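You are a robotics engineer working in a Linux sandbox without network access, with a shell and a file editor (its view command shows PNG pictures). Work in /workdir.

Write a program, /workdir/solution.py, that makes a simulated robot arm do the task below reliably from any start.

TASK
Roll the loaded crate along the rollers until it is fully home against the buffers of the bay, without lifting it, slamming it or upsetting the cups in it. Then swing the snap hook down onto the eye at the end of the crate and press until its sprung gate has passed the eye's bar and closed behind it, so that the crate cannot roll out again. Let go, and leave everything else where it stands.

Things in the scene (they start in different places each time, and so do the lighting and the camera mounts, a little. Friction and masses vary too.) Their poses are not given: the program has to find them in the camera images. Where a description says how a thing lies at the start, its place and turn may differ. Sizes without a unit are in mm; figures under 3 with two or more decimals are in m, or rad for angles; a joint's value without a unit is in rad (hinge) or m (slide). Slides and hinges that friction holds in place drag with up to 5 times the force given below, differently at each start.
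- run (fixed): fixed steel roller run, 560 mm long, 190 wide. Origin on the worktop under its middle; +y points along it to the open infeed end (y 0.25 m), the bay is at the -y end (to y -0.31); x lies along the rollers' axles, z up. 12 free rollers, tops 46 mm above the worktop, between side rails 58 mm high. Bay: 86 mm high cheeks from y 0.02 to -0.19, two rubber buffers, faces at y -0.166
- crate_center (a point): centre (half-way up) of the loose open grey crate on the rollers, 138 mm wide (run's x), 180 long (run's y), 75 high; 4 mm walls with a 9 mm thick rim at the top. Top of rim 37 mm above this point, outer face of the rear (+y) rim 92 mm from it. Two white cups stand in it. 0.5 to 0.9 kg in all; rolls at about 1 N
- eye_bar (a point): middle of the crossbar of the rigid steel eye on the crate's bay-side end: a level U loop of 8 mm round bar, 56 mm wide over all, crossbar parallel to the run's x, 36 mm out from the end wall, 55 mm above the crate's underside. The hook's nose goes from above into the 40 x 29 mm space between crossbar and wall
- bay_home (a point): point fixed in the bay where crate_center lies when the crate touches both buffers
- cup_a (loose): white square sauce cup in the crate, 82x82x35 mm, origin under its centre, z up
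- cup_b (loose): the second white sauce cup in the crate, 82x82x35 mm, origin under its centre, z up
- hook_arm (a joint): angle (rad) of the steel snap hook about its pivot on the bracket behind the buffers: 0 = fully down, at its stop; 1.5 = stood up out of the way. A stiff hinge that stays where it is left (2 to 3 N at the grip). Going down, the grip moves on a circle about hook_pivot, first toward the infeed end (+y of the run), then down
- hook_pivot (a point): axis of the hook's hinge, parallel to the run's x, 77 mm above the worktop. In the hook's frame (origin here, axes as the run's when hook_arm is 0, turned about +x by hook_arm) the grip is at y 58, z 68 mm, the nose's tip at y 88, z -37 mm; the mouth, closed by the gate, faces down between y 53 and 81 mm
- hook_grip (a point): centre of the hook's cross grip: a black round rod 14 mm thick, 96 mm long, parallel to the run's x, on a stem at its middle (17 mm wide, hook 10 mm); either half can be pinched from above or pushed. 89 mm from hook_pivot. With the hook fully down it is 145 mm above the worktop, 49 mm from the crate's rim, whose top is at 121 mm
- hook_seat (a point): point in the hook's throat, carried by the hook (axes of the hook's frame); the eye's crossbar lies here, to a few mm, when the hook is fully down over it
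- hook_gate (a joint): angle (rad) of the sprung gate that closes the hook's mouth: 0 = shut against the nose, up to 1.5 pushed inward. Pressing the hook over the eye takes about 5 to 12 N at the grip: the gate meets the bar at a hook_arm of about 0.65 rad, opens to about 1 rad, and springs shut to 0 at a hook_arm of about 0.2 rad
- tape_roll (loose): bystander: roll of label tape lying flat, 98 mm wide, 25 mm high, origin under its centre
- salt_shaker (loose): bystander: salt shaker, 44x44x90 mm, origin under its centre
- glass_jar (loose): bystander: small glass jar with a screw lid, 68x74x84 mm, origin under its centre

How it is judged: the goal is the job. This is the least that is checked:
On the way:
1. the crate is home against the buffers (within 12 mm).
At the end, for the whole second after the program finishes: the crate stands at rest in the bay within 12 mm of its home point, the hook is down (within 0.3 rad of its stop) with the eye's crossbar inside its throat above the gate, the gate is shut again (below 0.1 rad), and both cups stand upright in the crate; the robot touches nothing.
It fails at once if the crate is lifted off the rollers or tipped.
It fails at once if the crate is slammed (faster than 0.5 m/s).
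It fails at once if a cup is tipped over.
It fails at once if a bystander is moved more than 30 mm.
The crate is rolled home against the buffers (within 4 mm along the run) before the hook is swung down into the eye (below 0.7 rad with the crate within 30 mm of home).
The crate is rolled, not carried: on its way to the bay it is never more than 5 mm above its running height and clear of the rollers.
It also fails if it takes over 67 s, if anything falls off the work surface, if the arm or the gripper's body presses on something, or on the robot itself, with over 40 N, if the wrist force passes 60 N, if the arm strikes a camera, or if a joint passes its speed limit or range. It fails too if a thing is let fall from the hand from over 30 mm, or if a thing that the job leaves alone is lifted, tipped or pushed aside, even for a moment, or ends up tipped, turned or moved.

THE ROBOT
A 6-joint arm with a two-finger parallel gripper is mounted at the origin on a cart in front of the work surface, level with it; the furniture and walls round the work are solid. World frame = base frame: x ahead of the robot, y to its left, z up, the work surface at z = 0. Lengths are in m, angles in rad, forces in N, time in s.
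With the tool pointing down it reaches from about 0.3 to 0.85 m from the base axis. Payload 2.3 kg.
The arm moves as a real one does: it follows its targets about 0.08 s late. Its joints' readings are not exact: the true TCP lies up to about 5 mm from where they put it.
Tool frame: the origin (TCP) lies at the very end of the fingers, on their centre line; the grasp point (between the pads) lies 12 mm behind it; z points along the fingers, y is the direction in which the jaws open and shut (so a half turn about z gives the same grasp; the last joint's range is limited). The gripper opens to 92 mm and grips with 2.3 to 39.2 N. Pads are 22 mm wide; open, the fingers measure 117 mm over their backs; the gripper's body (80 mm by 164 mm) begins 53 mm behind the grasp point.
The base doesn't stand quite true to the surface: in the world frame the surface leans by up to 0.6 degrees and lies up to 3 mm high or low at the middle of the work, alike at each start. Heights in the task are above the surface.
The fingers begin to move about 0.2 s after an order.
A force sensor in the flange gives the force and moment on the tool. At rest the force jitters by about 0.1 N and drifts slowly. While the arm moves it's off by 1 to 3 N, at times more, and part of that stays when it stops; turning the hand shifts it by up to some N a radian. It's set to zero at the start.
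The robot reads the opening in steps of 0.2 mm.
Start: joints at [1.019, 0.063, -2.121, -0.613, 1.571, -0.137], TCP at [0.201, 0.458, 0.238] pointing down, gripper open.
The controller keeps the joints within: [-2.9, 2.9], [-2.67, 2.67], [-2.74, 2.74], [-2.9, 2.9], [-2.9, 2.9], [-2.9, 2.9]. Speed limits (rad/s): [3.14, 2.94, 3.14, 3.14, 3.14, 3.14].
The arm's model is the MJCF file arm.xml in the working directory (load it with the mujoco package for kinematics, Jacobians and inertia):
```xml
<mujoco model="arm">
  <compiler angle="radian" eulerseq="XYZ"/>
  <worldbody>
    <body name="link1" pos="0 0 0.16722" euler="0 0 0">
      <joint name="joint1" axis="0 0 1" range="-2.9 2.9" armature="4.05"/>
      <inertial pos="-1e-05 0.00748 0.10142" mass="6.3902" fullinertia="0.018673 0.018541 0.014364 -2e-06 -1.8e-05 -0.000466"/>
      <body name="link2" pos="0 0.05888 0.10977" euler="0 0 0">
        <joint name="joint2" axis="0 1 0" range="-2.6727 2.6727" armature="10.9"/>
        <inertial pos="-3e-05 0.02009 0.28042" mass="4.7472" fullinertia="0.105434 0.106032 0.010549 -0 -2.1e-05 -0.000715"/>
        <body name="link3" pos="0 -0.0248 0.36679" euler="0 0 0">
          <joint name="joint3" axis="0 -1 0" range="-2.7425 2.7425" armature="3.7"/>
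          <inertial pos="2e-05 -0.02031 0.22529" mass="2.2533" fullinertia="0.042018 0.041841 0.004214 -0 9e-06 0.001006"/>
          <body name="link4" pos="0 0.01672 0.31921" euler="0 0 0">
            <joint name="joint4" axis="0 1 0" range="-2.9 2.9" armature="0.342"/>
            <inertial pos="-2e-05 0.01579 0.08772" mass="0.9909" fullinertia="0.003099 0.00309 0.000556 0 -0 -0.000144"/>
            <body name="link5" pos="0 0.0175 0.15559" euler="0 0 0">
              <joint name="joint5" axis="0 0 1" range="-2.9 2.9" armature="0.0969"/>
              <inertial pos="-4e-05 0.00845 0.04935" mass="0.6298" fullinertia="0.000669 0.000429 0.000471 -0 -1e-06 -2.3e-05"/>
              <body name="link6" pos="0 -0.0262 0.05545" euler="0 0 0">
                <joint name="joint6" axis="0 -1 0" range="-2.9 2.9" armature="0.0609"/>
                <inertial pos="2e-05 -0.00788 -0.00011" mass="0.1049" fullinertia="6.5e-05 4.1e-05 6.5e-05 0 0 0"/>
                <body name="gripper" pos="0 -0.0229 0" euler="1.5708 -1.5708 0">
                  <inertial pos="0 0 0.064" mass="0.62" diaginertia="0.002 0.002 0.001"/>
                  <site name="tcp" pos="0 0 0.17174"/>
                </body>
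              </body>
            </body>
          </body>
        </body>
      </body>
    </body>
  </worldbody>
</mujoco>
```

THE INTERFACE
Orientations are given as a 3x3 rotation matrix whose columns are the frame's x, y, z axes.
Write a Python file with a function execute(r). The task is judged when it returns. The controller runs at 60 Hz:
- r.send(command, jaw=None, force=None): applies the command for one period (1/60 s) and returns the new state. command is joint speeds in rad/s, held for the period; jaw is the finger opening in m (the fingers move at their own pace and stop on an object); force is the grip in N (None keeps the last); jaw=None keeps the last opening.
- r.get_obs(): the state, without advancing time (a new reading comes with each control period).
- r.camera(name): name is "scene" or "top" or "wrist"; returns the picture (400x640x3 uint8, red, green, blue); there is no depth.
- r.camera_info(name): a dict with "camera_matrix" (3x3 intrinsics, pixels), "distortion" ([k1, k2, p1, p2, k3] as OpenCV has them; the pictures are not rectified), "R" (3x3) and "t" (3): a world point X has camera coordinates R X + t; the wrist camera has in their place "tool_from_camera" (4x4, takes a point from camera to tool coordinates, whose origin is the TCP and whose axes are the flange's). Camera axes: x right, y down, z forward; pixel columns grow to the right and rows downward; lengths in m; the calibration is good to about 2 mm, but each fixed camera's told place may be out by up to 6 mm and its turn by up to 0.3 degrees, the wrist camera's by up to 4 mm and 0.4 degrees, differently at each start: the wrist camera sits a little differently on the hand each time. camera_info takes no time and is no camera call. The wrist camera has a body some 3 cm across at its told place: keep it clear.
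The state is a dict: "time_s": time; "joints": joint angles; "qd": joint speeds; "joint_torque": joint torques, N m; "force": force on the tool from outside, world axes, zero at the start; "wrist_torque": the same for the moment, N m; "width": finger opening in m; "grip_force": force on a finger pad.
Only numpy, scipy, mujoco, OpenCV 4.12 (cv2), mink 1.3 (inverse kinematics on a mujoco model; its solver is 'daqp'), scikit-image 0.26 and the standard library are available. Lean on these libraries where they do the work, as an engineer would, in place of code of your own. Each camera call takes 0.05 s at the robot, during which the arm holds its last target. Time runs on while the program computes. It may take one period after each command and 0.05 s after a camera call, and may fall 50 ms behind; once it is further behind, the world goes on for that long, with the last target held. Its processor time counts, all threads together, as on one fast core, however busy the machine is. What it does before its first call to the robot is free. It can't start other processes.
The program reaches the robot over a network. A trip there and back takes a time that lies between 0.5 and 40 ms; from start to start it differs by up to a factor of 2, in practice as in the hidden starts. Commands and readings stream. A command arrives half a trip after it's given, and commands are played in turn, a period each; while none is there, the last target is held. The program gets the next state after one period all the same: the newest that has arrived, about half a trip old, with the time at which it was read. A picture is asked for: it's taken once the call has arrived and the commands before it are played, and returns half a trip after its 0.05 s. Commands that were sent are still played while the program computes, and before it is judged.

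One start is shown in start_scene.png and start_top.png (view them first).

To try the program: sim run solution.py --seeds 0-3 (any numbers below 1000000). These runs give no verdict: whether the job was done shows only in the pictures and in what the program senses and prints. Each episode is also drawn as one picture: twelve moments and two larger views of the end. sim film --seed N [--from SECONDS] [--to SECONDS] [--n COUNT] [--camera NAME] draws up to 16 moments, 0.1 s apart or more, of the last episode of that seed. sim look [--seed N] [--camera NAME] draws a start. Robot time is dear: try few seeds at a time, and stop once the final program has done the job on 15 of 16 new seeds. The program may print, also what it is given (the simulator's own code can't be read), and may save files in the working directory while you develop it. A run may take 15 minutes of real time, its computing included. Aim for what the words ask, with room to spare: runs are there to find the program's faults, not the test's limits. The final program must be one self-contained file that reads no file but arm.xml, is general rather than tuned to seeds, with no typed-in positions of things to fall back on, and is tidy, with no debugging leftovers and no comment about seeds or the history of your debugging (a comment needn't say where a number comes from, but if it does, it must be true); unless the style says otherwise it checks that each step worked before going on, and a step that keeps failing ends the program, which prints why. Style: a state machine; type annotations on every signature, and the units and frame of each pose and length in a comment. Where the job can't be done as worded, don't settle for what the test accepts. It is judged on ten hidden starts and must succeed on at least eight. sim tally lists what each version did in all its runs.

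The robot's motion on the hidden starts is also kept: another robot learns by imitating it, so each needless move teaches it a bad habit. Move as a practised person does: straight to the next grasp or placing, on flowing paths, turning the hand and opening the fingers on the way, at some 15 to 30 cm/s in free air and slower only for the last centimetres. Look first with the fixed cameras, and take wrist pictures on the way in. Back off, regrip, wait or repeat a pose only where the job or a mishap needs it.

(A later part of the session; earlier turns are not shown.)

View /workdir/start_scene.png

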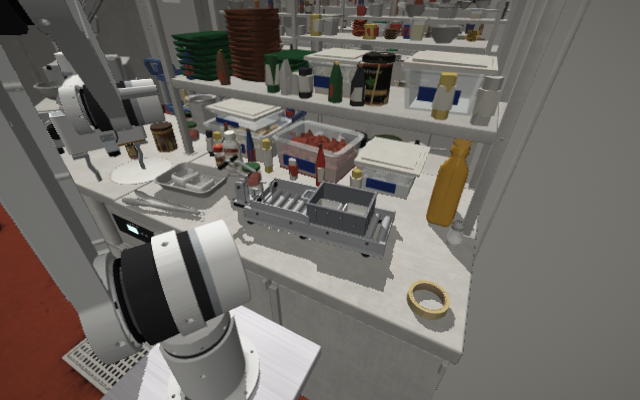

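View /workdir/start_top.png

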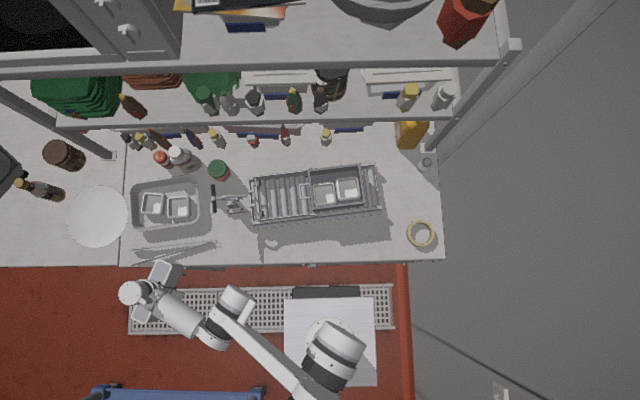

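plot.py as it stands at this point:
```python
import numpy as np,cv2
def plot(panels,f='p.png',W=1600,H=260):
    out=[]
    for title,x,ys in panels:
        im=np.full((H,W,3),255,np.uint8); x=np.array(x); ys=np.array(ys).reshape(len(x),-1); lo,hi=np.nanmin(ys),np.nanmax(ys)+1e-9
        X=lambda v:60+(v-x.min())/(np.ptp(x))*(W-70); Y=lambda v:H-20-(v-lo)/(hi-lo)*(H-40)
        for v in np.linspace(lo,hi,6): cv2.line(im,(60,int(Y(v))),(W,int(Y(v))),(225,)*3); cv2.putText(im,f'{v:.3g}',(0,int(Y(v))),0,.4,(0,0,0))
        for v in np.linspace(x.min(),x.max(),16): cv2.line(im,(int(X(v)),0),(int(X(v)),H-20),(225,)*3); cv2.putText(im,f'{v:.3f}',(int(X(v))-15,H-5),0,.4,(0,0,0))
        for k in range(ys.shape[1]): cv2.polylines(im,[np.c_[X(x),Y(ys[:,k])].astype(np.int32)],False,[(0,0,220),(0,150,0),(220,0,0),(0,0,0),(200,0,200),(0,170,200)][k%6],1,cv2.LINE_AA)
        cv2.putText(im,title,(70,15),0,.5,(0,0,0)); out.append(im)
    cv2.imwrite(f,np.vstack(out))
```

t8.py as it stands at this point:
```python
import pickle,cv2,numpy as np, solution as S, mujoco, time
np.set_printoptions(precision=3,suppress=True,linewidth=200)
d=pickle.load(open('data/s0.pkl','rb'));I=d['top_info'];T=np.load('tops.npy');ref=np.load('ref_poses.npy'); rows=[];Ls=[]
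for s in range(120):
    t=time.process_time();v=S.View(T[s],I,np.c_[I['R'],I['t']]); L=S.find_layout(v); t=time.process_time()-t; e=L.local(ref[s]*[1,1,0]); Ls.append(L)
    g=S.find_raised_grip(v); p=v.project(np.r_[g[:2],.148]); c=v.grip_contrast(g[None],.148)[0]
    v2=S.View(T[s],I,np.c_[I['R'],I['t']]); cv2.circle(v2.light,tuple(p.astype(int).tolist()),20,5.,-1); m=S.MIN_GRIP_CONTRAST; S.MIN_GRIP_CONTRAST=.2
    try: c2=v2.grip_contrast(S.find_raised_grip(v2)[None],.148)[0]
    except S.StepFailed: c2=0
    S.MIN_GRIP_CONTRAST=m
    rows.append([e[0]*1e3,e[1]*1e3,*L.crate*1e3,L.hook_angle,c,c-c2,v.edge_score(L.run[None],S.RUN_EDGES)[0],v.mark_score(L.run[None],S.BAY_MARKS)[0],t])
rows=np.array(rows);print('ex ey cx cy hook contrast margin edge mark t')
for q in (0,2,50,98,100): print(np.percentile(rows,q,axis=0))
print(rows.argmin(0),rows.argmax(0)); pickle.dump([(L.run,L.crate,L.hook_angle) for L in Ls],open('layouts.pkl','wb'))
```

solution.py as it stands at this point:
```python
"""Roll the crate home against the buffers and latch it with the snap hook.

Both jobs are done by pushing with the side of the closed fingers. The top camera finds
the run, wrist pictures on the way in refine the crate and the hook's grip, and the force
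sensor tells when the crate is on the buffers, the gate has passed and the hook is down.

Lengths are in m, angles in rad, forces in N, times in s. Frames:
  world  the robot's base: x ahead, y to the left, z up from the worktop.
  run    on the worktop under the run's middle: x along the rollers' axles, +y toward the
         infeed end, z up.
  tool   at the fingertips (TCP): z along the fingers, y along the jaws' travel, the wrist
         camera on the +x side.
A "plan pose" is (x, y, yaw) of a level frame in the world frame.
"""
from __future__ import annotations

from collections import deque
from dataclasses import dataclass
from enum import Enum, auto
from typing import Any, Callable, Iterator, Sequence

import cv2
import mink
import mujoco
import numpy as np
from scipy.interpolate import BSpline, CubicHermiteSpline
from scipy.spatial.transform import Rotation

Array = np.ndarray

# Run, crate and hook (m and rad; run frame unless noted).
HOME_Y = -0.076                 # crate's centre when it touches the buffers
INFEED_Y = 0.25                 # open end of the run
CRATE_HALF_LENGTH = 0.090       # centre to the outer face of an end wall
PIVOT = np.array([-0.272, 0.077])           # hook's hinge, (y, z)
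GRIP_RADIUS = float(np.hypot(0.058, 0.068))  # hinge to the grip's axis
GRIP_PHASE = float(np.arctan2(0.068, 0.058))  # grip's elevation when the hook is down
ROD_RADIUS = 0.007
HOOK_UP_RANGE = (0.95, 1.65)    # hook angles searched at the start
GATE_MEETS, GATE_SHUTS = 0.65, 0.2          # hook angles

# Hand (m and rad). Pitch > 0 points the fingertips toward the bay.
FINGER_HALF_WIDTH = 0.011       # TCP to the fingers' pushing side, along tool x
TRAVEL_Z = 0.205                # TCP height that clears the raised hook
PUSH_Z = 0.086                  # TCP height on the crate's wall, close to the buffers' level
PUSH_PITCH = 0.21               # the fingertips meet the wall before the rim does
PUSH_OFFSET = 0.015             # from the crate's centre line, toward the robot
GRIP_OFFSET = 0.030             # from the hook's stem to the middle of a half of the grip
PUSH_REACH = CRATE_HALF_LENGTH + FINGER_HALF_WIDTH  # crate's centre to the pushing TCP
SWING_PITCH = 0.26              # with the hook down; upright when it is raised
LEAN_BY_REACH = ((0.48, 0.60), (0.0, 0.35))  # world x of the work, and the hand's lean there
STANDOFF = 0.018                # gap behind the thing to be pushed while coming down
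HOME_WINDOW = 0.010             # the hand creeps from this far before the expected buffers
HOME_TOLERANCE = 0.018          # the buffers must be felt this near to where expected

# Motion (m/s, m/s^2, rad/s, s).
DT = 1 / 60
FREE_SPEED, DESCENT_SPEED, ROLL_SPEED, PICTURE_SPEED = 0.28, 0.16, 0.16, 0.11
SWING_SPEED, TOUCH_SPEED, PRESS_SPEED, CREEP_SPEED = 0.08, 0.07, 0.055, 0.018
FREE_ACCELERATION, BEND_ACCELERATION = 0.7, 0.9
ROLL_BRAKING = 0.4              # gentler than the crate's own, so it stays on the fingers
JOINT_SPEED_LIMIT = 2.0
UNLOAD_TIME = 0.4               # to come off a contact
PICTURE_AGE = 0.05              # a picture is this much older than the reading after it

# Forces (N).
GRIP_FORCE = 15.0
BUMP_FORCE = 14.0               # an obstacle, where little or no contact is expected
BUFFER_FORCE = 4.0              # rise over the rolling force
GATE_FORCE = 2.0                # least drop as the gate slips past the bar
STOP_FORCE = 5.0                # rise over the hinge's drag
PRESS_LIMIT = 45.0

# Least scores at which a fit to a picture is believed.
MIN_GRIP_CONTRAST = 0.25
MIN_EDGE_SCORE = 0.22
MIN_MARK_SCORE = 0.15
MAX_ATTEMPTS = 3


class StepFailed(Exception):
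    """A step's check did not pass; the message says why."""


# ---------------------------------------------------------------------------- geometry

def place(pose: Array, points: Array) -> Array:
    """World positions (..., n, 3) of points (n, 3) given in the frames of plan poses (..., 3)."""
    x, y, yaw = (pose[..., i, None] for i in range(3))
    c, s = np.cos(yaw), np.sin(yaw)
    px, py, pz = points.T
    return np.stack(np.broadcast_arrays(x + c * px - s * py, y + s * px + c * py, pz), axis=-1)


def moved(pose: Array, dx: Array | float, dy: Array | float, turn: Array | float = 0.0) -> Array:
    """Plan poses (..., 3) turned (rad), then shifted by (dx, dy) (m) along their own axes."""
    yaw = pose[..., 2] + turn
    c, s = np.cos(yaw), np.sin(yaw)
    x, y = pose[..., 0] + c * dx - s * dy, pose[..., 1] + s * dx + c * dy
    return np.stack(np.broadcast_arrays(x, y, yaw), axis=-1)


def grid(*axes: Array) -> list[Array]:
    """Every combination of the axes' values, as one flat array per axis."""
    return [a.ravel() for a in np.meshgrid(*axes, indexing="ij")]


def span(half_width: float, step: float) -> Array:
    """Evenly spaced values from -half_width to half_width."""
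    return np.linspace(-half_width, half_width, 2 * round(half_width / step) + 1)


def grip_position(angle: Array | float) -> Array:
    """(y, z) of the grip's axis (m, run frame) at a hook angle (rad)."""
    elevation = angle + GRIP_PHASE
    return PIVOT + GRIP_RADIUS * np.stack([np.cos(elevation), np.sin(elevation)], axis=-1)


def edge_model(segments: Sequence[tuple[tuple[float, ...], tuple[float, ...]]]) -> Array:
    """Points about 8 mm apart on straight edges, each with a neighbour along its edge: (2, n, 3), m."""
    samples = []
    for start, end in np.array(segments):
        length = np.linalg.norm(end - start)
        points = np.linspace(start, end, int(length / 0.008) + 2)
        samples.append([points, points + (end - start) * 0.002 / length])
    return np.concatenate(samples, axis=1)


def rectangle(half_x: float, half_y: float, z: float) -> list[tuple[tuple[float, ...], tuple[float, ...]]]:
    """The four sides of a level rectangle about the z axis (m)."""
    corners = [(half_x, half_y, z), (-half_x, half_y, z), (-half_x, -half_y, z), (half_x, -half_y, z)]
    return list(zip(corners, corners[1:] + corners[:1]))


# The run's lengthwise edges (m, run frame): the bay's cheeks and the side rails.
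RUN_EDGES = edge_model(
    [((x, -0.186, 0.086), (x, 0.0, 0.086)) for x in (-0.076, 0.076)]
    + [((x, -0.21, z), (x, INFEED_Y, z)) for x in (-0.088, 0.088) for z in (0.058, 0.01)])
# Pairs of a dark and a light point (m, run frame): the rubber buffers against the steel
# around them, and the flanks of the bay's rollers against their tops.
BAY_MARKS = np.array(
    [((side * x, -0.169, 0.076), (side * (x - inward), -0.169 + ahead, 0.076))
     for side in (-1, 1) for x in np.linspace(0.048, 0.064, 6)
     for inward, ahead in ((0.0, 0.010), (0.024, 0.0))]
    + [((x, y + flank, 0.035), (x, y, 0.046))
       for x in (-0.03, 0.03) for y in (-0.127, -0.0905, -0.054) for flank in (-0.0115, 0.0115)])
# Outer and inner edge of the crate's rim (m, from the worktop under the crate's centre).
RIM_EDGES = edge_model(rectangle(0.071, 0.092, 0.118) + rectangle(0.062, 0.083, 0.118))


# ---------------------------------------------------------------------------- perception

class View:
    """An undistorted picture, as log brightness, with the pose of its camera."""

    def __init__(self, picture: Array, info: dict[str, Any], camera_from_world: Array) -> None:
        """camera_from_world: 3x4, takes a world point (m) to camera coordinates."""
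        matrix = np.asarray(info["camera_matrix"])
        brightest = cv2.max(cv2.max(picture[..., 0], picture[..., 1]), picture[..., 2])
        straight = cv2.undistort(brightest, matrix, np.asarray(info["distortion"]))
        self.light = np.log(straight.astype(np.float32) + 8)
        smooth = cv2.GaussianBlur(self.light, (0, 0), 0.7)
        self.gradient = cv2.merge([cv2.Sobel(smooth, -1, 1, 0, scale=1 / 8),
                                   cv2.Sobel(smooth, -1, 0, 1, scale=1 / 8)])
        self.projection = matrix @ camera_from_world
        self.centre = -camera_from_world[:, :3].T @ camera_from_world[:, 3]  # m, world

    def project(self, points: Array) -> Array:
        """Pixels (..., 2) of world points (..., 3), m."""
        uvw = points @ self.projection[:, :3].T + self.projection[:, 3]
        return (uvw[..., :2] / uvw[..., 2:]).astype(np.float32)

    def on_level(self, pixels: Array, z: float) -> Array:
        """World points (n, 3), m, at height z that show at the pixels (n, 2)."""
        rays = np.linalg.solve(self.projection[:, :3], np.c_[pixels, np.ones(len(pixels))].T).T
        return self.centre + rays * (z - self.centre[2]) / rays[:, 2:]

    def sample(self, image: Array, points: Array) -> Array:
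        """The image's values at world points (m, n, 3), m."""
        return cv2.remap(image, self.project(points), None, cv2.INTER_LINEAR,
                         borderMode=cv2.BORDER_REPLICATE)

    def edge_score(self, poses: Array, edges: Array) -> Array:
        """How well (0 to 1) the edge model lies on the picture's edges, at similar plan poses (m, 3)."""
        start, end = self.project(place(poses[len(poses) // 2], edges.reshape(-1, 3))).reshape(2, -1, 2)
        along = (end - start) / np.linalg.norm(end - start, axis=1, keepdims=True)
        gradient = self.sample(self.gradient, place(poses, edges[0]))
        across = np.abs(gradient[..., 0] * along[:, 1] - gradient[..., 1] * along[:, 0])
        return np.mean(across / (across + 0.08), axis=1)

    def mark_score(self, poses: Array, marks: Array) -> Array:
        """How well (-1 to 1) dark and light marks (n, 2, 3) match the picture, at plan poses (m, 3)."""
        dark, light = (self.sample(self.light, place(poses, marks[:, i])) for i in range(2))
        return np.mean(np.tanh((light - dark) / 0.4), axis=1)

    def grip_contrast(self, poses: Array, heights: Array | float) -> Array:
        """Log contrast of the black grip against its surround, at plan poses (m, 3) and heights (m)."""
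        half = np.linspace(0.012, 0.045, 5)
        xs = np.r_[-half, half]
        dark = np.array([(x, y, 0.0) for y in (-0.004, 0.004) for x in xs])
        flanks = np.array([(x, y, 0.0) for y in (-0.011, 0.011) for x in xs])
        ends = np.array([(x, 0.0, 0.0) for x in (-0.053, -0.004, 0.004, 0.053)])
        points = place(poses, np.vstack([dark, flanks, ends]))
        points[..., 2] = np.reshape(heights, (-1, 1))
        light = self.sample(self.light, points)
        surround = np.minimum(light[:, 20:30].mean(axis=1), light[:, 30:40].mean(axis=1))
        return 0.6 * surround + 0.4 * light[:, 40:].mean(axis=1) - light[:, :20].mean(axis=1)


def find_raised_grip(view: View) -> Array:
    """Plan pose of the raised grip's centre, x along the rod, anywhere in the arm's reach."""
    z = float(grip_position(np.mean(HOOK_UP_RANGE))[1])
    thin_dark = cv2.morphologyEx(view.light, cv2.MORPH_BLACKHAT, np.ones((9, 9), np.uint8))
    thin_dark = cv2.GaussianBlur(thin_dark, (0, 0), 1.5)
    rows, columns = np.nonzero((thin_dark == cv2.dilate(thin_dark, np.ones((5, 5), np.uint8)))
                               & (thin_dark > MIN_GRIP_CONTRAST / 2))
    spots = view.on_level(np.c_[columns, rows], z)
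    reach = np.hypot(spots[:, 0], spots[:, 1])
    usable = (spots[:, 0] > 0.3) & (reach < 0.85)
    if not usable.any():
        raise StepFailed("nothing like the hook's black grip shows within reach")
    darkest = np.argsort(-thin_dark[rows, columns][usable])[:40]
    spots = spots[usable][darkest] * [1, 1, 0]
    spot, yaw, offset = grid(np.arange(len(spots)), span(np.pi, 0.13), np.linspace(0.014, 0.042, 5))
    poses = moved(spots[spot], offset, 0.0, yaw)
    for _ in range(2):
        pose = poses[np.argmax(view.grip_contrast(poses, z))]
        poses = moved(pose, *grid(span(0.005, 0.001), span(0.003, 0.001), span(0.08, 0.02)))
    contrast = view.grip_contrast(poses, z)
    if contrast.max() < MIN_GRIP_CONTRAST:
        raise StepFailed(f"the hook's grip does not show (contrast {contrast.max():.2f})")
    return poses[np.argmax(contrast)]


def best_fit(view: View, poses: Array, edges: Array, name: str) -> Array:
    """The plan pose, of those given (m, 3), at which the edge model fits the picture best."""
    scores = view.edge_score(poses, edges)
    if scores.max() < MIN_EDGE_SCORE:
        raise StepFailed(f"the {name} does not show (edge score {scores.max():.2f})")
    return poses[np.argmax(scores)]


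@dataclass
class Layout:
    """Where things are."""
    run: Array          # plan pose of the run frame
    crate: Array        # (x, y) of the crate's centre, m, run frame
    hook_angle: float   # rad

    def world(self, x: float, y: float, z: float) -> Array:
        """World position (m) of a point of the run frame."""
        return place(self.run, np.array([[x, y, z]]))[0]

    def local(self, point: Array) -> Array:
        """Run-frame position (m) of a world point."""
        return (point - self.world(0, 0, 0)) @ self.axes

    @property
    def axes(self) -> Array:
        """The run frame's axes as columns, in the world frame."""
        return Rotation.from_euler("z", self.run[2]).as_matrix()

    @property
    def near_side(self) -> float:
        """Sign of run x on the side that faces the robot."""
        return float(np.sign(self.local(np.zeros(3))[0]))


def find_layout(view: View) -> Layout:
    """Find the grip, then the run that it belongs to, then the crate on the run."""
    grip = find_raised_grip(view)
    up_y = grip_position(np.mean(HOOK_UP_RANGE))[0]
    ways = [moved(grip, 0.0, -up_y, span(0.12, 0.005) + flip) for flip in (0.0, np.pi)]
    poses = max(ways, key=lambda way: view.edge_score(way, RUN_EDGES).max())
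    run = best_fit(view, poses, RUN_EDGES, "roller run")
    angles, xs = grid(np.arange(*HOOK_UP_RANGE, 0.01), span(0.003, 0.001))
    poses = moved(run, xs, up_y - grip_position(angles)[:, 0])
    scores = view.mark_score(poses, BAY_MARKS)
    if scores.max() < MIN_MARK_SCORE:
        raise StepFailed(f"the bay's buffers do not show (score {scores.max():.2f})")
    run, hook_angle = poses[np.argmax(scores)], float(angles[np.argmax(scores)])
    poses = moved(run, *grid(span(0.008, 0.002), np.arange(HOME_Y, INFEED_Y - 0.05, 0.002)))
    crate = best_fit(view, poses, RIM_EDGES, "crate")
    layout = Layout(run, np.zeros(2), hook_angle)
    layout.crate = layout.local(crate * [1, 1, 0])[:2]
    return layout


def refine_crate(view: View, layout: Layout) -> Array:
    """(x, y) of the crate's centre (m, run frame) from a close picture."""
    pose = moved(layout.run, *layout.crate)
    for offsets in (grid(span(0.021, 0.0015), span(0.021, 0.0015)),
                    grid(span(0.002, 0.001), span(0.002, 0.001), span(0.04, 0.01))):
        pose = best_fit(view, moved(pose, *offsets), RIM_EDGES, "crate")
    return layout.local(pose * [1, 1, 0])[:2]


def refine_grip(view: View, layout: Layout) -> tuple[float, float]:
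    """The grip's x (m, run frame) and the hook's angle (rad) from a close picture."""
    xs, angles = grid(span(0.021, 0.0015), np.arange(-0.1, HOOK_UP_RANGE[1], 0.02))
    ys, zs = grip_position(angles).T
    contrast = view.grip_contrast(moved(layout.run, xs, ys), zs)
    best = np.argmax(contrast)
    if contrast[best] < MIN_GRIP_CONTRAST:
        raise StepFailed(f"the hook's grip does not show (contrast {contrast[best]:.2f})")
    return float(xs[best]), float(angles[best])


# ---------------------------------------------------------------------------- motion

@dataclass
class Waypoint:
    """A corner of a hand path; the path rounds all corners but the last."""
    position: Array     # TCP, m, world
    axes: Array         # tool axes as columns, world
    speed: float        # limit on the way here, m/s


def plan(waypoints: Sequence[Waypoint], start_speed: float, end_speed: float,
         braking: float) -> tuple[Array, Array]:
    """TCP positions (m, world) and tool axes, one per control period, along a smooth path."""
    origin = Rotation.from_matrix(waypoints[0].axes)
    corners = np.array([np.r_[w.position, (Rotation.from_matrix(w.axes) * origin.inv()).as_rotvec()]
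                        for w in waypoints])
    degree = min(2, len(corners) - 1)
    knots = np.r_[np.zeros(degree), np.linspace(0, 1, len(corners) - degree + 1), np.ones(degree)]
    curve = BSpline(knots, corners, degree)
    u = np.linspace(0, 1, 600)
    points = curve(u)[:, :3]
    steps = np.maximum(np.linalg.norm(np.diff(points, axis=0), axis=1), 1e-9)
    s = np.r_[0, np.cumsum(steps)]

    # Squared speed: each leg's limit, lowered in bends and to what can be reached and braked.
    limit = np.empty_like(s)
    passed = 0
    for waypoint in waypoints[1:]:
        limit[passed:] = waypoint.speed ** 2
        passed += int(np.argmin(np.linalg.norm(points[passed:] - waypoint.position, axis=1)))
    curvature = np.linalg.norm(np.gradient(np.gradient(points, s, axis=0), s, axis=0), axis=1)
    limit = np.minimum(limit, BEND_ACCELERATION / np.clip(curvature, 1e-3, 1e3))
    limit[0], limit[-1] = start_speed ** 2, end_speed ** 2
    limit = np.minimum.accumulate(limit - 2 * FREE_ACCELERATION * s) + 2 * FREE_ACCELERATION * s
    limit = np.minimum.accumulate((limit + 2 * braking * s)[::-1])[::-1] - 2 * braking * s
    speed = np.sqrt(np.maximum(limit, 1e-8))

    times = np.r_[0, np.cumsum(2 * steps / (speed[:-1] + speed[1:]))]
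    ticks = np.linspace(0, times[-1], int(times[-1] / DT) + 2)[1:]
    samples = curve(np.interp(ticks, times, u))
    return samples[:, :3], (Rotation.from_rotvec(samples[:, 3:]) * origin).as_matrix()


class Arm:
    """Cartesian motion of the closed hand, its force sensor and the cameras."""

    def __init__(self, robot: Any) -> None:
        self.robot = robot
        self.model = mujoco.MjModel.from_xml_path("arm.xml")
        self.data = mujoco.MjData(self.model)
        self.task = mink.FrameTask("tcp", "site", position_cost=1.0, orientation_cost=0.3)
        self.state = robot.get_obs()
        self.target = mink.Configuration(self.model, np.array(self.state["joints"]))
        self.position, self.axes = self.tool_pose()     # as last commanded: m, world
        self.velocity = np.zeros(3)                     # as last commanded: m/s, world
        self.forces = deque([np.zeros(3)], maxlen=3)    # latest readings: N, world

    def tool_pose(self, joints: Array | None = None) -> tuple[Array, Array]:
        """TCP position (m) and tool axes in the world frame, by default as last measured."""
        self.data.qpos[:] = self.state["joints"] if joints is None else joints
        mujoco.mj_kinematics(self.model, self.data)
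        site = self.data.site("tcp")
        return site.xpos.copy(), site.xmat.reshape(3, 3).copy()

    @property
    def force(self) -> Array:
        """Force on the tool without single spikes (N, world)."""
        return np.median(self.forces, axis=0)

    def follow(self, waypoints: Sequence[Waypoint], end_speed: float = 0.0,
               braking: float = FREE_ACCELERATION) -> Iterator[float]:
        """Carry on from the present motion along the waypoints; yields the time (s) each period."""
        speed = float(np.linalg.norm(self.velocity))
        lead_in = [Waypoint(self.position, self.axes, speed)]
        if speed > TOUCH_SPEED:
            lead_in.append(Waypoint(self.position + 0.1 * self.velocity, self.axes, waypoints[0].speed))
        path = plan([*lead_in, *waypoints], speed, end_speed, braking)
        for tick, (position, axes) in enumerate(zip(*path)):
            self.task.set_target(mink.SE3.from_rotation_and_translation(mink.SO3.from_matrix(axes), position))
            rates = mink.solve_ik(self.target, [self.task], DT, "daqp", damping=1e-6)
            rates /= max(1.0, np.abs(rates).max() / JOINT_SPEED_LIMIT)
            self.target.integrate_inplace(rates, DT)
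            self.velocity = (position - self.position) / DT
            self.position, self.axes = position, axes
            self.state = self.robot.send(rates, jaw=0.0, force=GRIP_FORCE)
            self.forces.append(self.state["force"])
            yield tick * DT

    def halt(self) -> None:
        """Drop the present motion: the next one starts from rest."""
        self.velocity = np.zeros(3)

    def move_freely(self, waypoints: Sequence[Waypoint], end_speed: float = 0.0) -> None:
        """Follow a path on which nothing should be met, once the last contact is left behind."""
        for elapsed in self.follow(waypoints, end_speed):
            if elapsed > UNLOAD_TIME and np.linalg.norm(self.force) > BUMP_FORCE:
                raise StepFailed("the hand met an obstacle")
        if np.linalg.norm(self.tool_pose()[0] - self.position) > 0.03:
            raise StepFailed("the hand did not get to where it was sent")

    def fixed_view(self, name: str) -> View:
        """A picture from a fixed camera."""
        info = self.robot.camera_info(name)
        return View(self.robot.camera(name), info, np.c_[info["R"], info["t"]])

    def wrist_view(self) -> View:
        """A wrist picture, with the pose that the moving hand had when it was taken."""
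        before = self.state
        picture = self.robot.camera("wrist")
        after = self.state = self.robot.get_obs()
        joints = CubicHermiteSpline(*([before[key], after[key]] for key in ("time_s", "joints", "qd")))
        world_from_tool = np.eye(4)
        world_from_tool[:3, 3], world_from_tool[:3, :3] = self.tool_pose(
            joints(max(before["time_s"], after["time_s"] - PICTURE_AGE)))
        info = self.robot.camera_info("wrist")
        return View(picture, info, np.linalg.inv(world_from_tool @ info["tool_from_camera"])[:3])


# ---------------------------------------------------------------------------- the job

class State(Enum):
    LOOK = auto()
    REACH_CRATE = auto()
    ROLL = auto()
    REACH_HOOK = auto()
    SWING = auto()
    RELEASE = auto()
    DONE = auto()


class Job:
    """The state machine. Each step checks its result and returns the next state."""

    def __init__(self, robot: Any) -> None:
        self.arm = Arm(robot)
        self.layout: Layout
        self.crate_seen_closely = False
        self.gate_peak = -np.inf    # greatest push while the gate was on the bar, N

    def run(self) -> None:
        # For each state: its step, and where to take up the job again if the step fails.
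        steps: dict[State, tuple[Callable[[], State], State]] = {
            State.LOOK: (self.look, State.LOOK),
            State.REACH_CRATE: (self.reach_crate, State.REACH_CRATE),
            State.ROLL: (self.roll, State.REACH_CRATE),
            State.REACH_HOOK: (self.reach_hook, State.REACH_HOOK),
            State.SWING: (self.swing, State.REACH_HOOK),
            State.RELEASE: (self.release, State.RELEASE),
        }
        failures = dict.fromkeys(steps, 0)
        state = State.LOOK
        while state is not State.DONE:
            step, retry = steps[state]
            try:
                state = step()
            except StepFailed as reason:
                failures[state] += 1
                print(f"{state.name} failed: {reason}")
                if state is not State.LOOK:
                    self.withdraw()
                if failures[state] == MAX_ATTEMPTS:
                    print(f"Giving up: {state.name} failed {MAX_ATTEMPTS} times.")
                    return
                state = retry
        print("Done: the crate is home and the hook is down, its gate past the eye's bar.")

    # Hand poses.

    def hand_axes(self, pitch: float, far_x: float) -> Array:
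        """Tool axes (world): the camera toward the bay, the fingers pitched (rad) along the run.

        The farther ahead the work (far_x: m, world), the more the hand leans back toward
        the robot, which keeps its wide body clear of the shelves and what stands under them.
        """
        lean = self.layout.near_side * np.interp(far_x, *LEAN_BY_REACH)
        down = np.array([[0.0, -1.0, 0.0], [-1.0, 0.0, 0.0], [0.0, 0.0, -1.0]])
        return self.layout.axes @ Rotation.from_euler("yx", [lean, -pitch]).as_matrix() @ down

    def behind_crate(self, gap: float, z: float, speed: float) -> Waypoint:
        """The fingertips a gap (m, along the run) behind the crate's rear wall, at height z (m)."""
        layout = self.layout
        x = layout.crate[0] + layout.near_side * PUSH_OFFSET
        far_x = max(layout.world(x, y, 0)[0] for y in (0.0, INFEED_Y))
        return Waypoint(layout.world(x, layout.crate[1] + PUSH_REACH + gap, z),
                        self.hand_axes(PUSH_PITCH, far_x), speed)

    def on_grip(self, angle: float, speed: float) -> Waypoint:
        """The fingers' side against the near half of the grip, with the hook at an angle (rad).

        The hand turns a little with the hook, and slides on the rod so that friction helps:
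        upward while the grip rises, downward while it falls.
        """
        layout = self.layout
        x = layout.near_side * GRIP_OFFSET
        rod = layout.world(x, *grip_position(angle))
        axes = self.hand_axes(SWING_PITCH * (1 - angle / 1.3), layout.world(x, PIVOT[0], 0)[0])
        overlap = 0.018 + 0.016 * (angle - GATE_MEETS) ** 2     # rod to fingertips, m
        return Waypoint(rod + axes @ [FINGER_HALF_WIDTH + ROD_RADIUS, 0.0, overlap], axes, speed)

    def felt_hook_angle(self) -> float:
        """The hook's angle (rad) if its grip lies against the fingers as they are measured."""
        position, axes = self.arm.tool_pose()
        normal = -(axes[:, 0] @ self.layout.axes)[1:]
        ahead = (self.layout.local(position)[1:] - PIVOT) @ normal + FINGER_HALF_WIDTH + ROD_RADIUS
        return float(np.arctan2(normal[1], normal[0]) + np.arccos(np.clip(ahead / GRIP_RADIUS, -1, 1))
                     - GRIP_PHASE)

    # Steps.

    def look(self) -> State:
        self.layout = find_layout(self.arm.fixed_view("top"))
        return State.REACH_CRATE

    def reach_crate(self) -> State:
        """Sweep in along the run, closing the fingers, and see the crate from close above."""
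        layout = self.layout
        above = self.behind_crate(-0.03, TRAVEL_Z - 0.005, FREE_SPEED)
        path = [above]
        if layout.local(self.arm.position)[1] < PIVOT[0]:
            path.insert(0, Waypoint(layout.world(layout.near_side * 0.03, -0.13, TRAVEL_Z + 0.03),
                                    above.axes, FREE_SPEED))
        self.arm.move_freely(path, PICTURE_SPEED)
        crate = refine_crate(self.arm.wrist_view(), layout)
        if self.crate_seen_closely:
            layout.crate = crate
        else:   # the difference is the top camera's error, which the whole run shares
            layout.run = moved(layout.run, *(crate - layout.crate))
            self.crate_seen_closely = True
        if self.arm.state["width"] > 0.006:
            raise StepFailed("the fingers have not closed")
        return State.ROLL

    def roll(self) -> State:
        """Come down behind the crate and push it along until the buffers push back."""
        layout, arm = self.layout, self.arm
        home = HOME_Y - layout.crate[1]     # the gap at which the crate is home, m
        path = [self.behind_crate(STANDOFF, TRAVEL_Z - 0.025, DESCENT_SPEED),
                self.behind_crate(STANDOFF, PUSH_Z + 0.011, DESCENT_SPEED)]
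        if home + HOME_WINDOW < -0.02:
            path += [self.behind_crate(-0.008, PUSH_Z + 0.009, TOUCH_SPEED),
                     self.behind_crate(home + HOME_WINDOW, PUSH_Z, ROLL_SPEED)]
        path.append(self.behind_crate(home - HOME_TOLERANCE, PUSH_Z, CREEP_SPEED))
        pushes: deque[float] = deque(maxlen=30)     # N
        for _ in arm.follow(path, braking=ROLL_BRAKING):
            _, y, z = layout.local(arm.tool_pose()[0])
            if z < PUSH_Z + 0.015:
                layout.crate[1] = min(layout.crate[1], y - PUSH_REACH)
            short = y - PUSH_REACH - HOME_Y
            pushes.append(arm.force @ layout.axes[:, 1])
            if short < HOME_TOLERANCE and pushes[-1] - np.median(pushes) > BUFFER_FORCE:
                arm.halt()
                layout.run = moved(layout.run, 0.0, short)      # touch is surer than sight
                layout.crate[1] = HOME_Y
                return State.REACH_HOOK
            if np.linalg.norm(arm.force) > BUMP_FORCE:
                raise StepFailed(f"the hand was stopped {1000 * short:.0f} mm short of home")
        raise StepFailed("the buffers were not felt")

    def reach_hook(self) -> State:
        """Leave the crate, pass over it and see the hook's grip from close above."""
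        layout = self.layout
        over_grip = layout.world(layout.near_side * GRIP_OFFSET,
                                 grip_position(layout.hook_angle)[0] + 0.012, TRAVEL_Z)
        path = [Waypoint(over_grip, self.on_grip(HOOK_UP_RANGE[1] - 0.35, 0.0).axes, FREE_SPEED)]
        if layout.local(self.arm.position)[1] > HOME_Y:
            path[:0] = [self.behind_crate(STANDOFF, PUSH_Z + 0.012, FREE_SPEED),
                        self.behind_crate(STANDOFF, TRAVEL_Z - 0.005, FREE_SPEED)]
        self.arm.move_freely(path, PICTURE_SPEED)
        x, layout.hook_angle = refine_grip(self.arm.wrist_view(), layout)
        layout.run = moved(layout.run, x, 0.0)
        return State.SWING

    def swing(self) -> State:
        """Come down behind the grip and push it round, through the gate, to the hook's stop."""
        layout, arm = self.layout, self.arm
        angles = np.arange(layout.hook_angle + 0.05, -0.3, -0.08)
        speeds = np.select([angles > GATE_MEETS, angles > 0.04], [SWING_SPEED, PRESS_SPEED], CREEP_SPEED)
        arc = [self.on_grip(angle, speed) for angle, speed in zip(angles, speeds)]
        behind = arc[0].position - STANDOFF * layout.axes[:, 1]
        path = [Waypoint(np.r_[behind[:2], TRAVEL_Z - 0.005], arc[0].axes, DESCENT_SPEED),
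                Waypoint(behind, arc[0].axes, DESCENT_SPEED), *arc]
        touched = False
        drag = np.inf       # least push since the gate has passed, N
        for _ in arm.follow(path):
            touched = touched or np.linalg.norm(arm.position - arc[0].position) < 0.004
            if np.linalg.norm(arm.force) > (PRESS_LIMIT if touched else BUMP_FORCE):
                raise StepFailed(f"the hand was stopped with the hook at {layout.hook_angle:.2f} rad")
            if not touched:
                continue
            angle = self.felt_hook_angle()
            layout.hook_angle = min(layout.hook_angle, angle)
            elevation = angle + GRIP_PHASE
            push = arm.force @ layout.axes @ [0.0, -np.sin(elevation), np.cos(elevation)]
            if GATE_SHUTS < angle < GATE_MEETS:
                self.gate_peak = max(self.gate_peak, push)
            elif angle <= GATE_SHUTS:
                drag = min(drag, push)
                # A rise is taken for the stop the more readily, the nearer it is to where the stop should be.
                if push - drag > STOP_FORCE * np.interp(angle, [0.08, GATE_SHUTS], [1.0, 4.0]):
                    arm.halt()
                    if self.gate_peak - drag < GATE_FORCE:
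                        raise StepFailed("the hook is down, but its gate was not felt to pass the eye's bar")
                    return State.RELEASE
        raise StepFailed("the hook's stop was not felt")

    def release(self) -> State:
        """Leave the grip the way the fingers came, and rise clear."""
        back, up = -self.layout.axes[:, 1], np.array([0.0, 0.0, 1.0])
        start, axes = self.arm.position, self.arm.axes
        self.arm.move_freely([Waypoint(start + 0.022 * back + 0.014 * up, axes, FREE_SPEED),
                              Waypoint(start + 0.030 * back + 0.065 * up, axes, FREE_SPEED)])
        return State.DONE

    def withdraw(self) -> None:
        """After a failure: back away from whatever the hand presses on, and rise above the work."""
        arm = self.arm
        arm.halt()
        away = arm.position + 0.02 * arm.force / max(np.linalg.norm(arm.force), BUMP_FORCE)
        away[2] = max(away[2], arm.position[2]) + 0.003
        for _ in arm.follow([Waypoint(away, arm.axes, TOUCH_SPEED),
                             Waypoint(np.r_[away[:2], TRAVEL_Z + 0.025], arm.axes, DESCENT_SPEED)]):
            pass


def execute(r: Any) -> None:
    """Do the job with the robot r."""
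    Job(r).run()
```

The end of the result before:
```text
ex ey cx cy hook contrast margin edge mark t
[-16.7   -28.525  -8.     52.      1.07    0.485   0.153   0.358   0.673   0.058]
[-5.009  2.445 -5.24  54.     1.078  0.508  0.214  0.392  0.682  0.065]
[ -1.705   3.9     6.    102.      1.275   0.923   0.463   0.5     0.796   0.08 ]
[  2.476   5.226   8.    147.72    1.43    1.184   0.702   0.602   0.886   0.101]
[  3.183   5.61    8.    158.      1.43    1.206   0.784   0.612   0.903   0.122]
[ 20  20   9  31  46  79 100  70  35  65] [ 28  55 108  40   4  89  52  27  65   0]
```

```bash
cd /workdir; python - <<'E'
s=open('solution.py').read()
a=s.index('def find_raised_grip'); b=s.index('def best_fit')
s=s[:a]+'''def grip_candidates(view: View) -> Iterator[Array]:
    """Plan poses (x along the rod) of what looks like the raised grip within reach, best first."""
    z = float(grip_position(np.mean(HOOK_UP_RANGE))[1])
    thin_dark = cv2.morphologyEx(view.light, cv2.MORPH_BLACKHAT, np.ones((9, 9), np.uint8))
    thin_dark = cv2.GaussianBlur(thin_dark, (0, 0), 1.5)
    rows, columns = np.nonzero(thin_dark == cv2.dilate(thin_dark, np.ones((5, 5), np.uint8)))
    spots = view.on_level(np.c_[columns, rows], z) * [1, 1, 0]
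    in_reach = (spots[:, 0] > 0.3) & (np.linalg.norm(spots, axis=1) < 0.85)
    spots = spots[in_reach][np.argsort(-thin_dark[rows, columns][in_reach])[:50]]
    # Each dark spot may lie anywhere on one half of the rod.
    spot, yaw, offset = grid(np.arange(len(spots)), span(np.pi, 0.13), np.linspace(0.014, 0.042, 5))
    poses = moved(spots[spot], offset, 0.0, yaw)
    contrast = view.grip_contrast(poses, z)
    for _ in range(5):
        pose = poses[np.argmax(contrast)]
        contrast[np.linalg.norm(poses[:, :2] - pose[:2], axis=1) < 0.02] = -np.inf
        for _ in range(2):
            nearby = moved(pose, *grid(span(0.005, 0.001), span(0.003, 0.001), span(0.08, 0.02)))
            pose = nearby[np.argmax(view.grip_contrast(nearby, z))]
        yield pose


'''+s[b:]
a=s.index('def find_layout'); b=s.index('def refine_crate')
s=s[:a]+'''def find_run(view: View) -> tuple[Array, float]:
    """The run's plan pose and the hook's angle (rad): the first grip with a bay beside it."""
    up_y = grip_position(np.mean(HOOK_UP_RANGE))[0]
    angles, xs = grid(np.arange(*HOOK_UP_RANGE, 0.01), span(0.003, 0.001))
    for grip in grip_candidates(view):
        for flip in (0.0, np.pi):
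            poses = moved(grip, 0.0, -up_y, span(0.12, 0.005) + flip)
            edges = view.edge_score(poses, RUN_EDGES)
            poses = moved(poses[np.argmax(edges)], xs, up_y - grip_position(angles)[:, 0])
            marks = view.mark_score(poses, BAY_MARKS)
            if edges.max() > MIN_EDGE_SCORE and marks.max() > MIN_MARK_SCORE:
                return poses[np.argmax(marks)], float(angles[np.argmax(marks)])
    raise StepFailed("no roller run with a raised hook shows within reach")


def find_layout(view: View) -> Layout:
    """Find the run and its hook, then the crate on the run."""
    run, hook_angle = find_run(view)
    poses = moved(run, *grid(span(0.008, 0.002), np.arange(HOME_Y, INFEED_Y - 0.05, 0.002)))
    layout = Layout(run, np.zeros(2), hook_angle)
    layout.crate = layout.local(best_fit(view, poses, RIM_EDGES, "crate") * [1, 1, 0])[:2]
    return layout


'''+s[b:]
s=s.replace('MIN_MARK_SCORE = 0.15','MIN_MARK_SCORE = 0.5').replace('MIN_EDGE_SCORE = 0.22','MIN_EDGE_SCORE = 0.28')
open('solution.py','w').write(s)
E
cat > t8.py <<'E'
import pickle,cv2,numpy as np, solution as S, time, itertools
np.set_printoptions(precision=3,suppress=True,linewidth=200)
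d=pickle.load(open('data/s0.pkl','rb'));I=d['top_info'];T=np.load('tops.npy');old=pickle.load(open('layouts.pkl','rb')); rows=[]
for s in range(120):
    t=time.process_time();v=S.View(T[s],I,np.c_[I['R'],I['t']]); L=S.find_layout(v); t=time.process_time()-t
    up_y = S.grip_position(np.mean(S.HOOK_UP_RANGE))[0]; angles, xs = S.grid(np.arange(*S.HOOK_UP_RANGE, 0.01), S.span(0.003, 0.001)); wrong=[]
    for g in S.grip_candidates(v):
        for flip in (0,np.pi):
            p=S.moved(g,0,-up_y,S.span(.12,.005)+flip); e=v.edge_score(p,S.RUN_EDGES); p=S.moved(p[e.argmax()],xs,up_y-S.grip_position(angles)[:,0]); m=v.mark_score(p,S.BAY_MARKS)
            if np.linalg.norm(p[m.argmax()][:2]-L.run[:2])>.015: wrong.append((min(e.max()/S.MIN_EDGE_SCORE,m.max()/S.MIN_MARK_SCORE),(e.max(),m.max()),len(wrong)))
    rows.append([np.linalg.norm(L.run[:2]-old[s][0][:2])*1e3,np.linalg.norm(L.crate-old[s][1])*1e3,t,wrong[0][0],max(wrong)[0],*max(wrong)[1]])
rows=np.array(rows)
for q in (0,50,90,98,100): print(np.percentile(rows,q,axis=0))
E
python t8.py
cat > dry.py <<'E'
import pickle,numpy as np,solution as S,mujoco,time
np.set_printoptions(precision=3,suppress=True,linewidth=200)
m=mujoco.MjModel.from_xml_path('arm.xml');D=mujoco.MjData(m)
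box=np.array([(x,y,z) for x in (-.04,.04) for y in (-.082,.082) for z in (-.065,-.135)])
out=[]
for run,crate,h in pickle.load(open('layouts.pkl','rb')):
    L=S.Layout(run.copy(),crate.copy(),h)
    class R:
        q=np.array([1.019,0.063,-2.121,-0.613,1.571,-0.137]);t=0;f=np.zeros(3);log=[]
        def get_obs(s): return dict(joints=s.q.copy(),force=s.f,width=0,time_s=s.t,qd=s.q*0)
        def send(s,v,jaw=None,force=None):
            s.q=s.q+v/60;s.t+=1/60;D.qpos[:]=s.q;mujoco.mj_kinematics(m,D);p=D.site_xpos[0].copy();l=L.local(p);s.f=np.zeros(3)
            if l[2]<.1 and abs(l[0])<.05: s.f=L.axes[:,1]*4000*max(0,.025-l[1])
            if l[2]<.155 and l[1]<-.2:
                a=J.felt_hook_angle(); s.f=-L.axes[:,1]*(400*max(0,-a)+10*(.3<a<.6))
            B=p+box@D.site_xmat[0].reshape(3,3).T
            s.log.append(np.r_[s.q,np.abs(v).max(),B[:,0].max(),B[:,2].min(),np.hypot(*D.xpos[4,:2]),D.xpos[4,2],p,B[:,1].min(),B[:,1].max(),max([b[0] for b in B if b[1]<-.24]+[0])]);return s.get_obs()
    r=R();r.log=[];J=S.Job(r)
    S.find_layout=lambda v:S.Layout(run.copy(),crate.copy(),h);S.refine_crate=lambda v,l:l.crate.copy();S.refine_grip=lambda v,l:(0,h)
    S.Arm.wrist_view=lambda s:None;S.Arm.fixed_view=lambda s,n:None;S.print=lambda x:None if x.startswith('Done') else print(x)
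    J.run();a=np.array(r.log);out.append((a.min(0),a.max(0),r.t))
print('q1..6 vmax bodyx bodyz j4r j4z tcp(3) bodyy- bodyy+ bodyx@bottle');print(np.min([o[0] for o in out],0));print(np.max([o[1] for o in out],0));print(np.percentile([o[2] for o in out],[0,50,100]))
from plot import plot
p=a[:,11:14];t=np.arange(len(p))/60;l=np.array([L.local(x) for x in p]);v=np.gradient(p,axis=0)*60
plot([('speed',t,np.linalg.norm(v,axis=1)),('acc',t,np.linalg.norm(np.gradient(v,axis=0)*60,axis=1)),('qd',t,np.gradient(a[:,:6],axis=0)*60),('side',l[:,1],l[:,2]),('top',p[:,1],p[:,0])],H=300)
E
python dry.py
```

View /workdir/p.png

```text
[ 0.     0.     0.06  -0.004  0.38   0.141  0.19 ]
[0.    0.    0.077 0.346 0.692 0.234 0.351]
[0.    0.    0.088 0.588 0.837 0.337 0.46 ]
[0.    0.    0.098 0.698 0.887 0.375 0.513]
[0.    0.    0.126 0.809 1.106 0.402 0.553]
q1..6 vmax bodyx bodyz j4r j4z tcp(3) bodyy- bodyy+ bodyx@bottle
[-0.814 -0.331 -2.595 -1.587  1.402 -2.41   0.01   0.293  0.121  0.152  0.262  0.202 -0.323  0.086 -0.396 -0.295  0.   ]
[ 1.018  0.758 -1.578 -0.495  1.88  -0.138  1.304  0.656  0.303  0.473  0.459  0.588  0.476  0.238  0.433  0.527  0.628]
[10.7   11.65  12.517]
```

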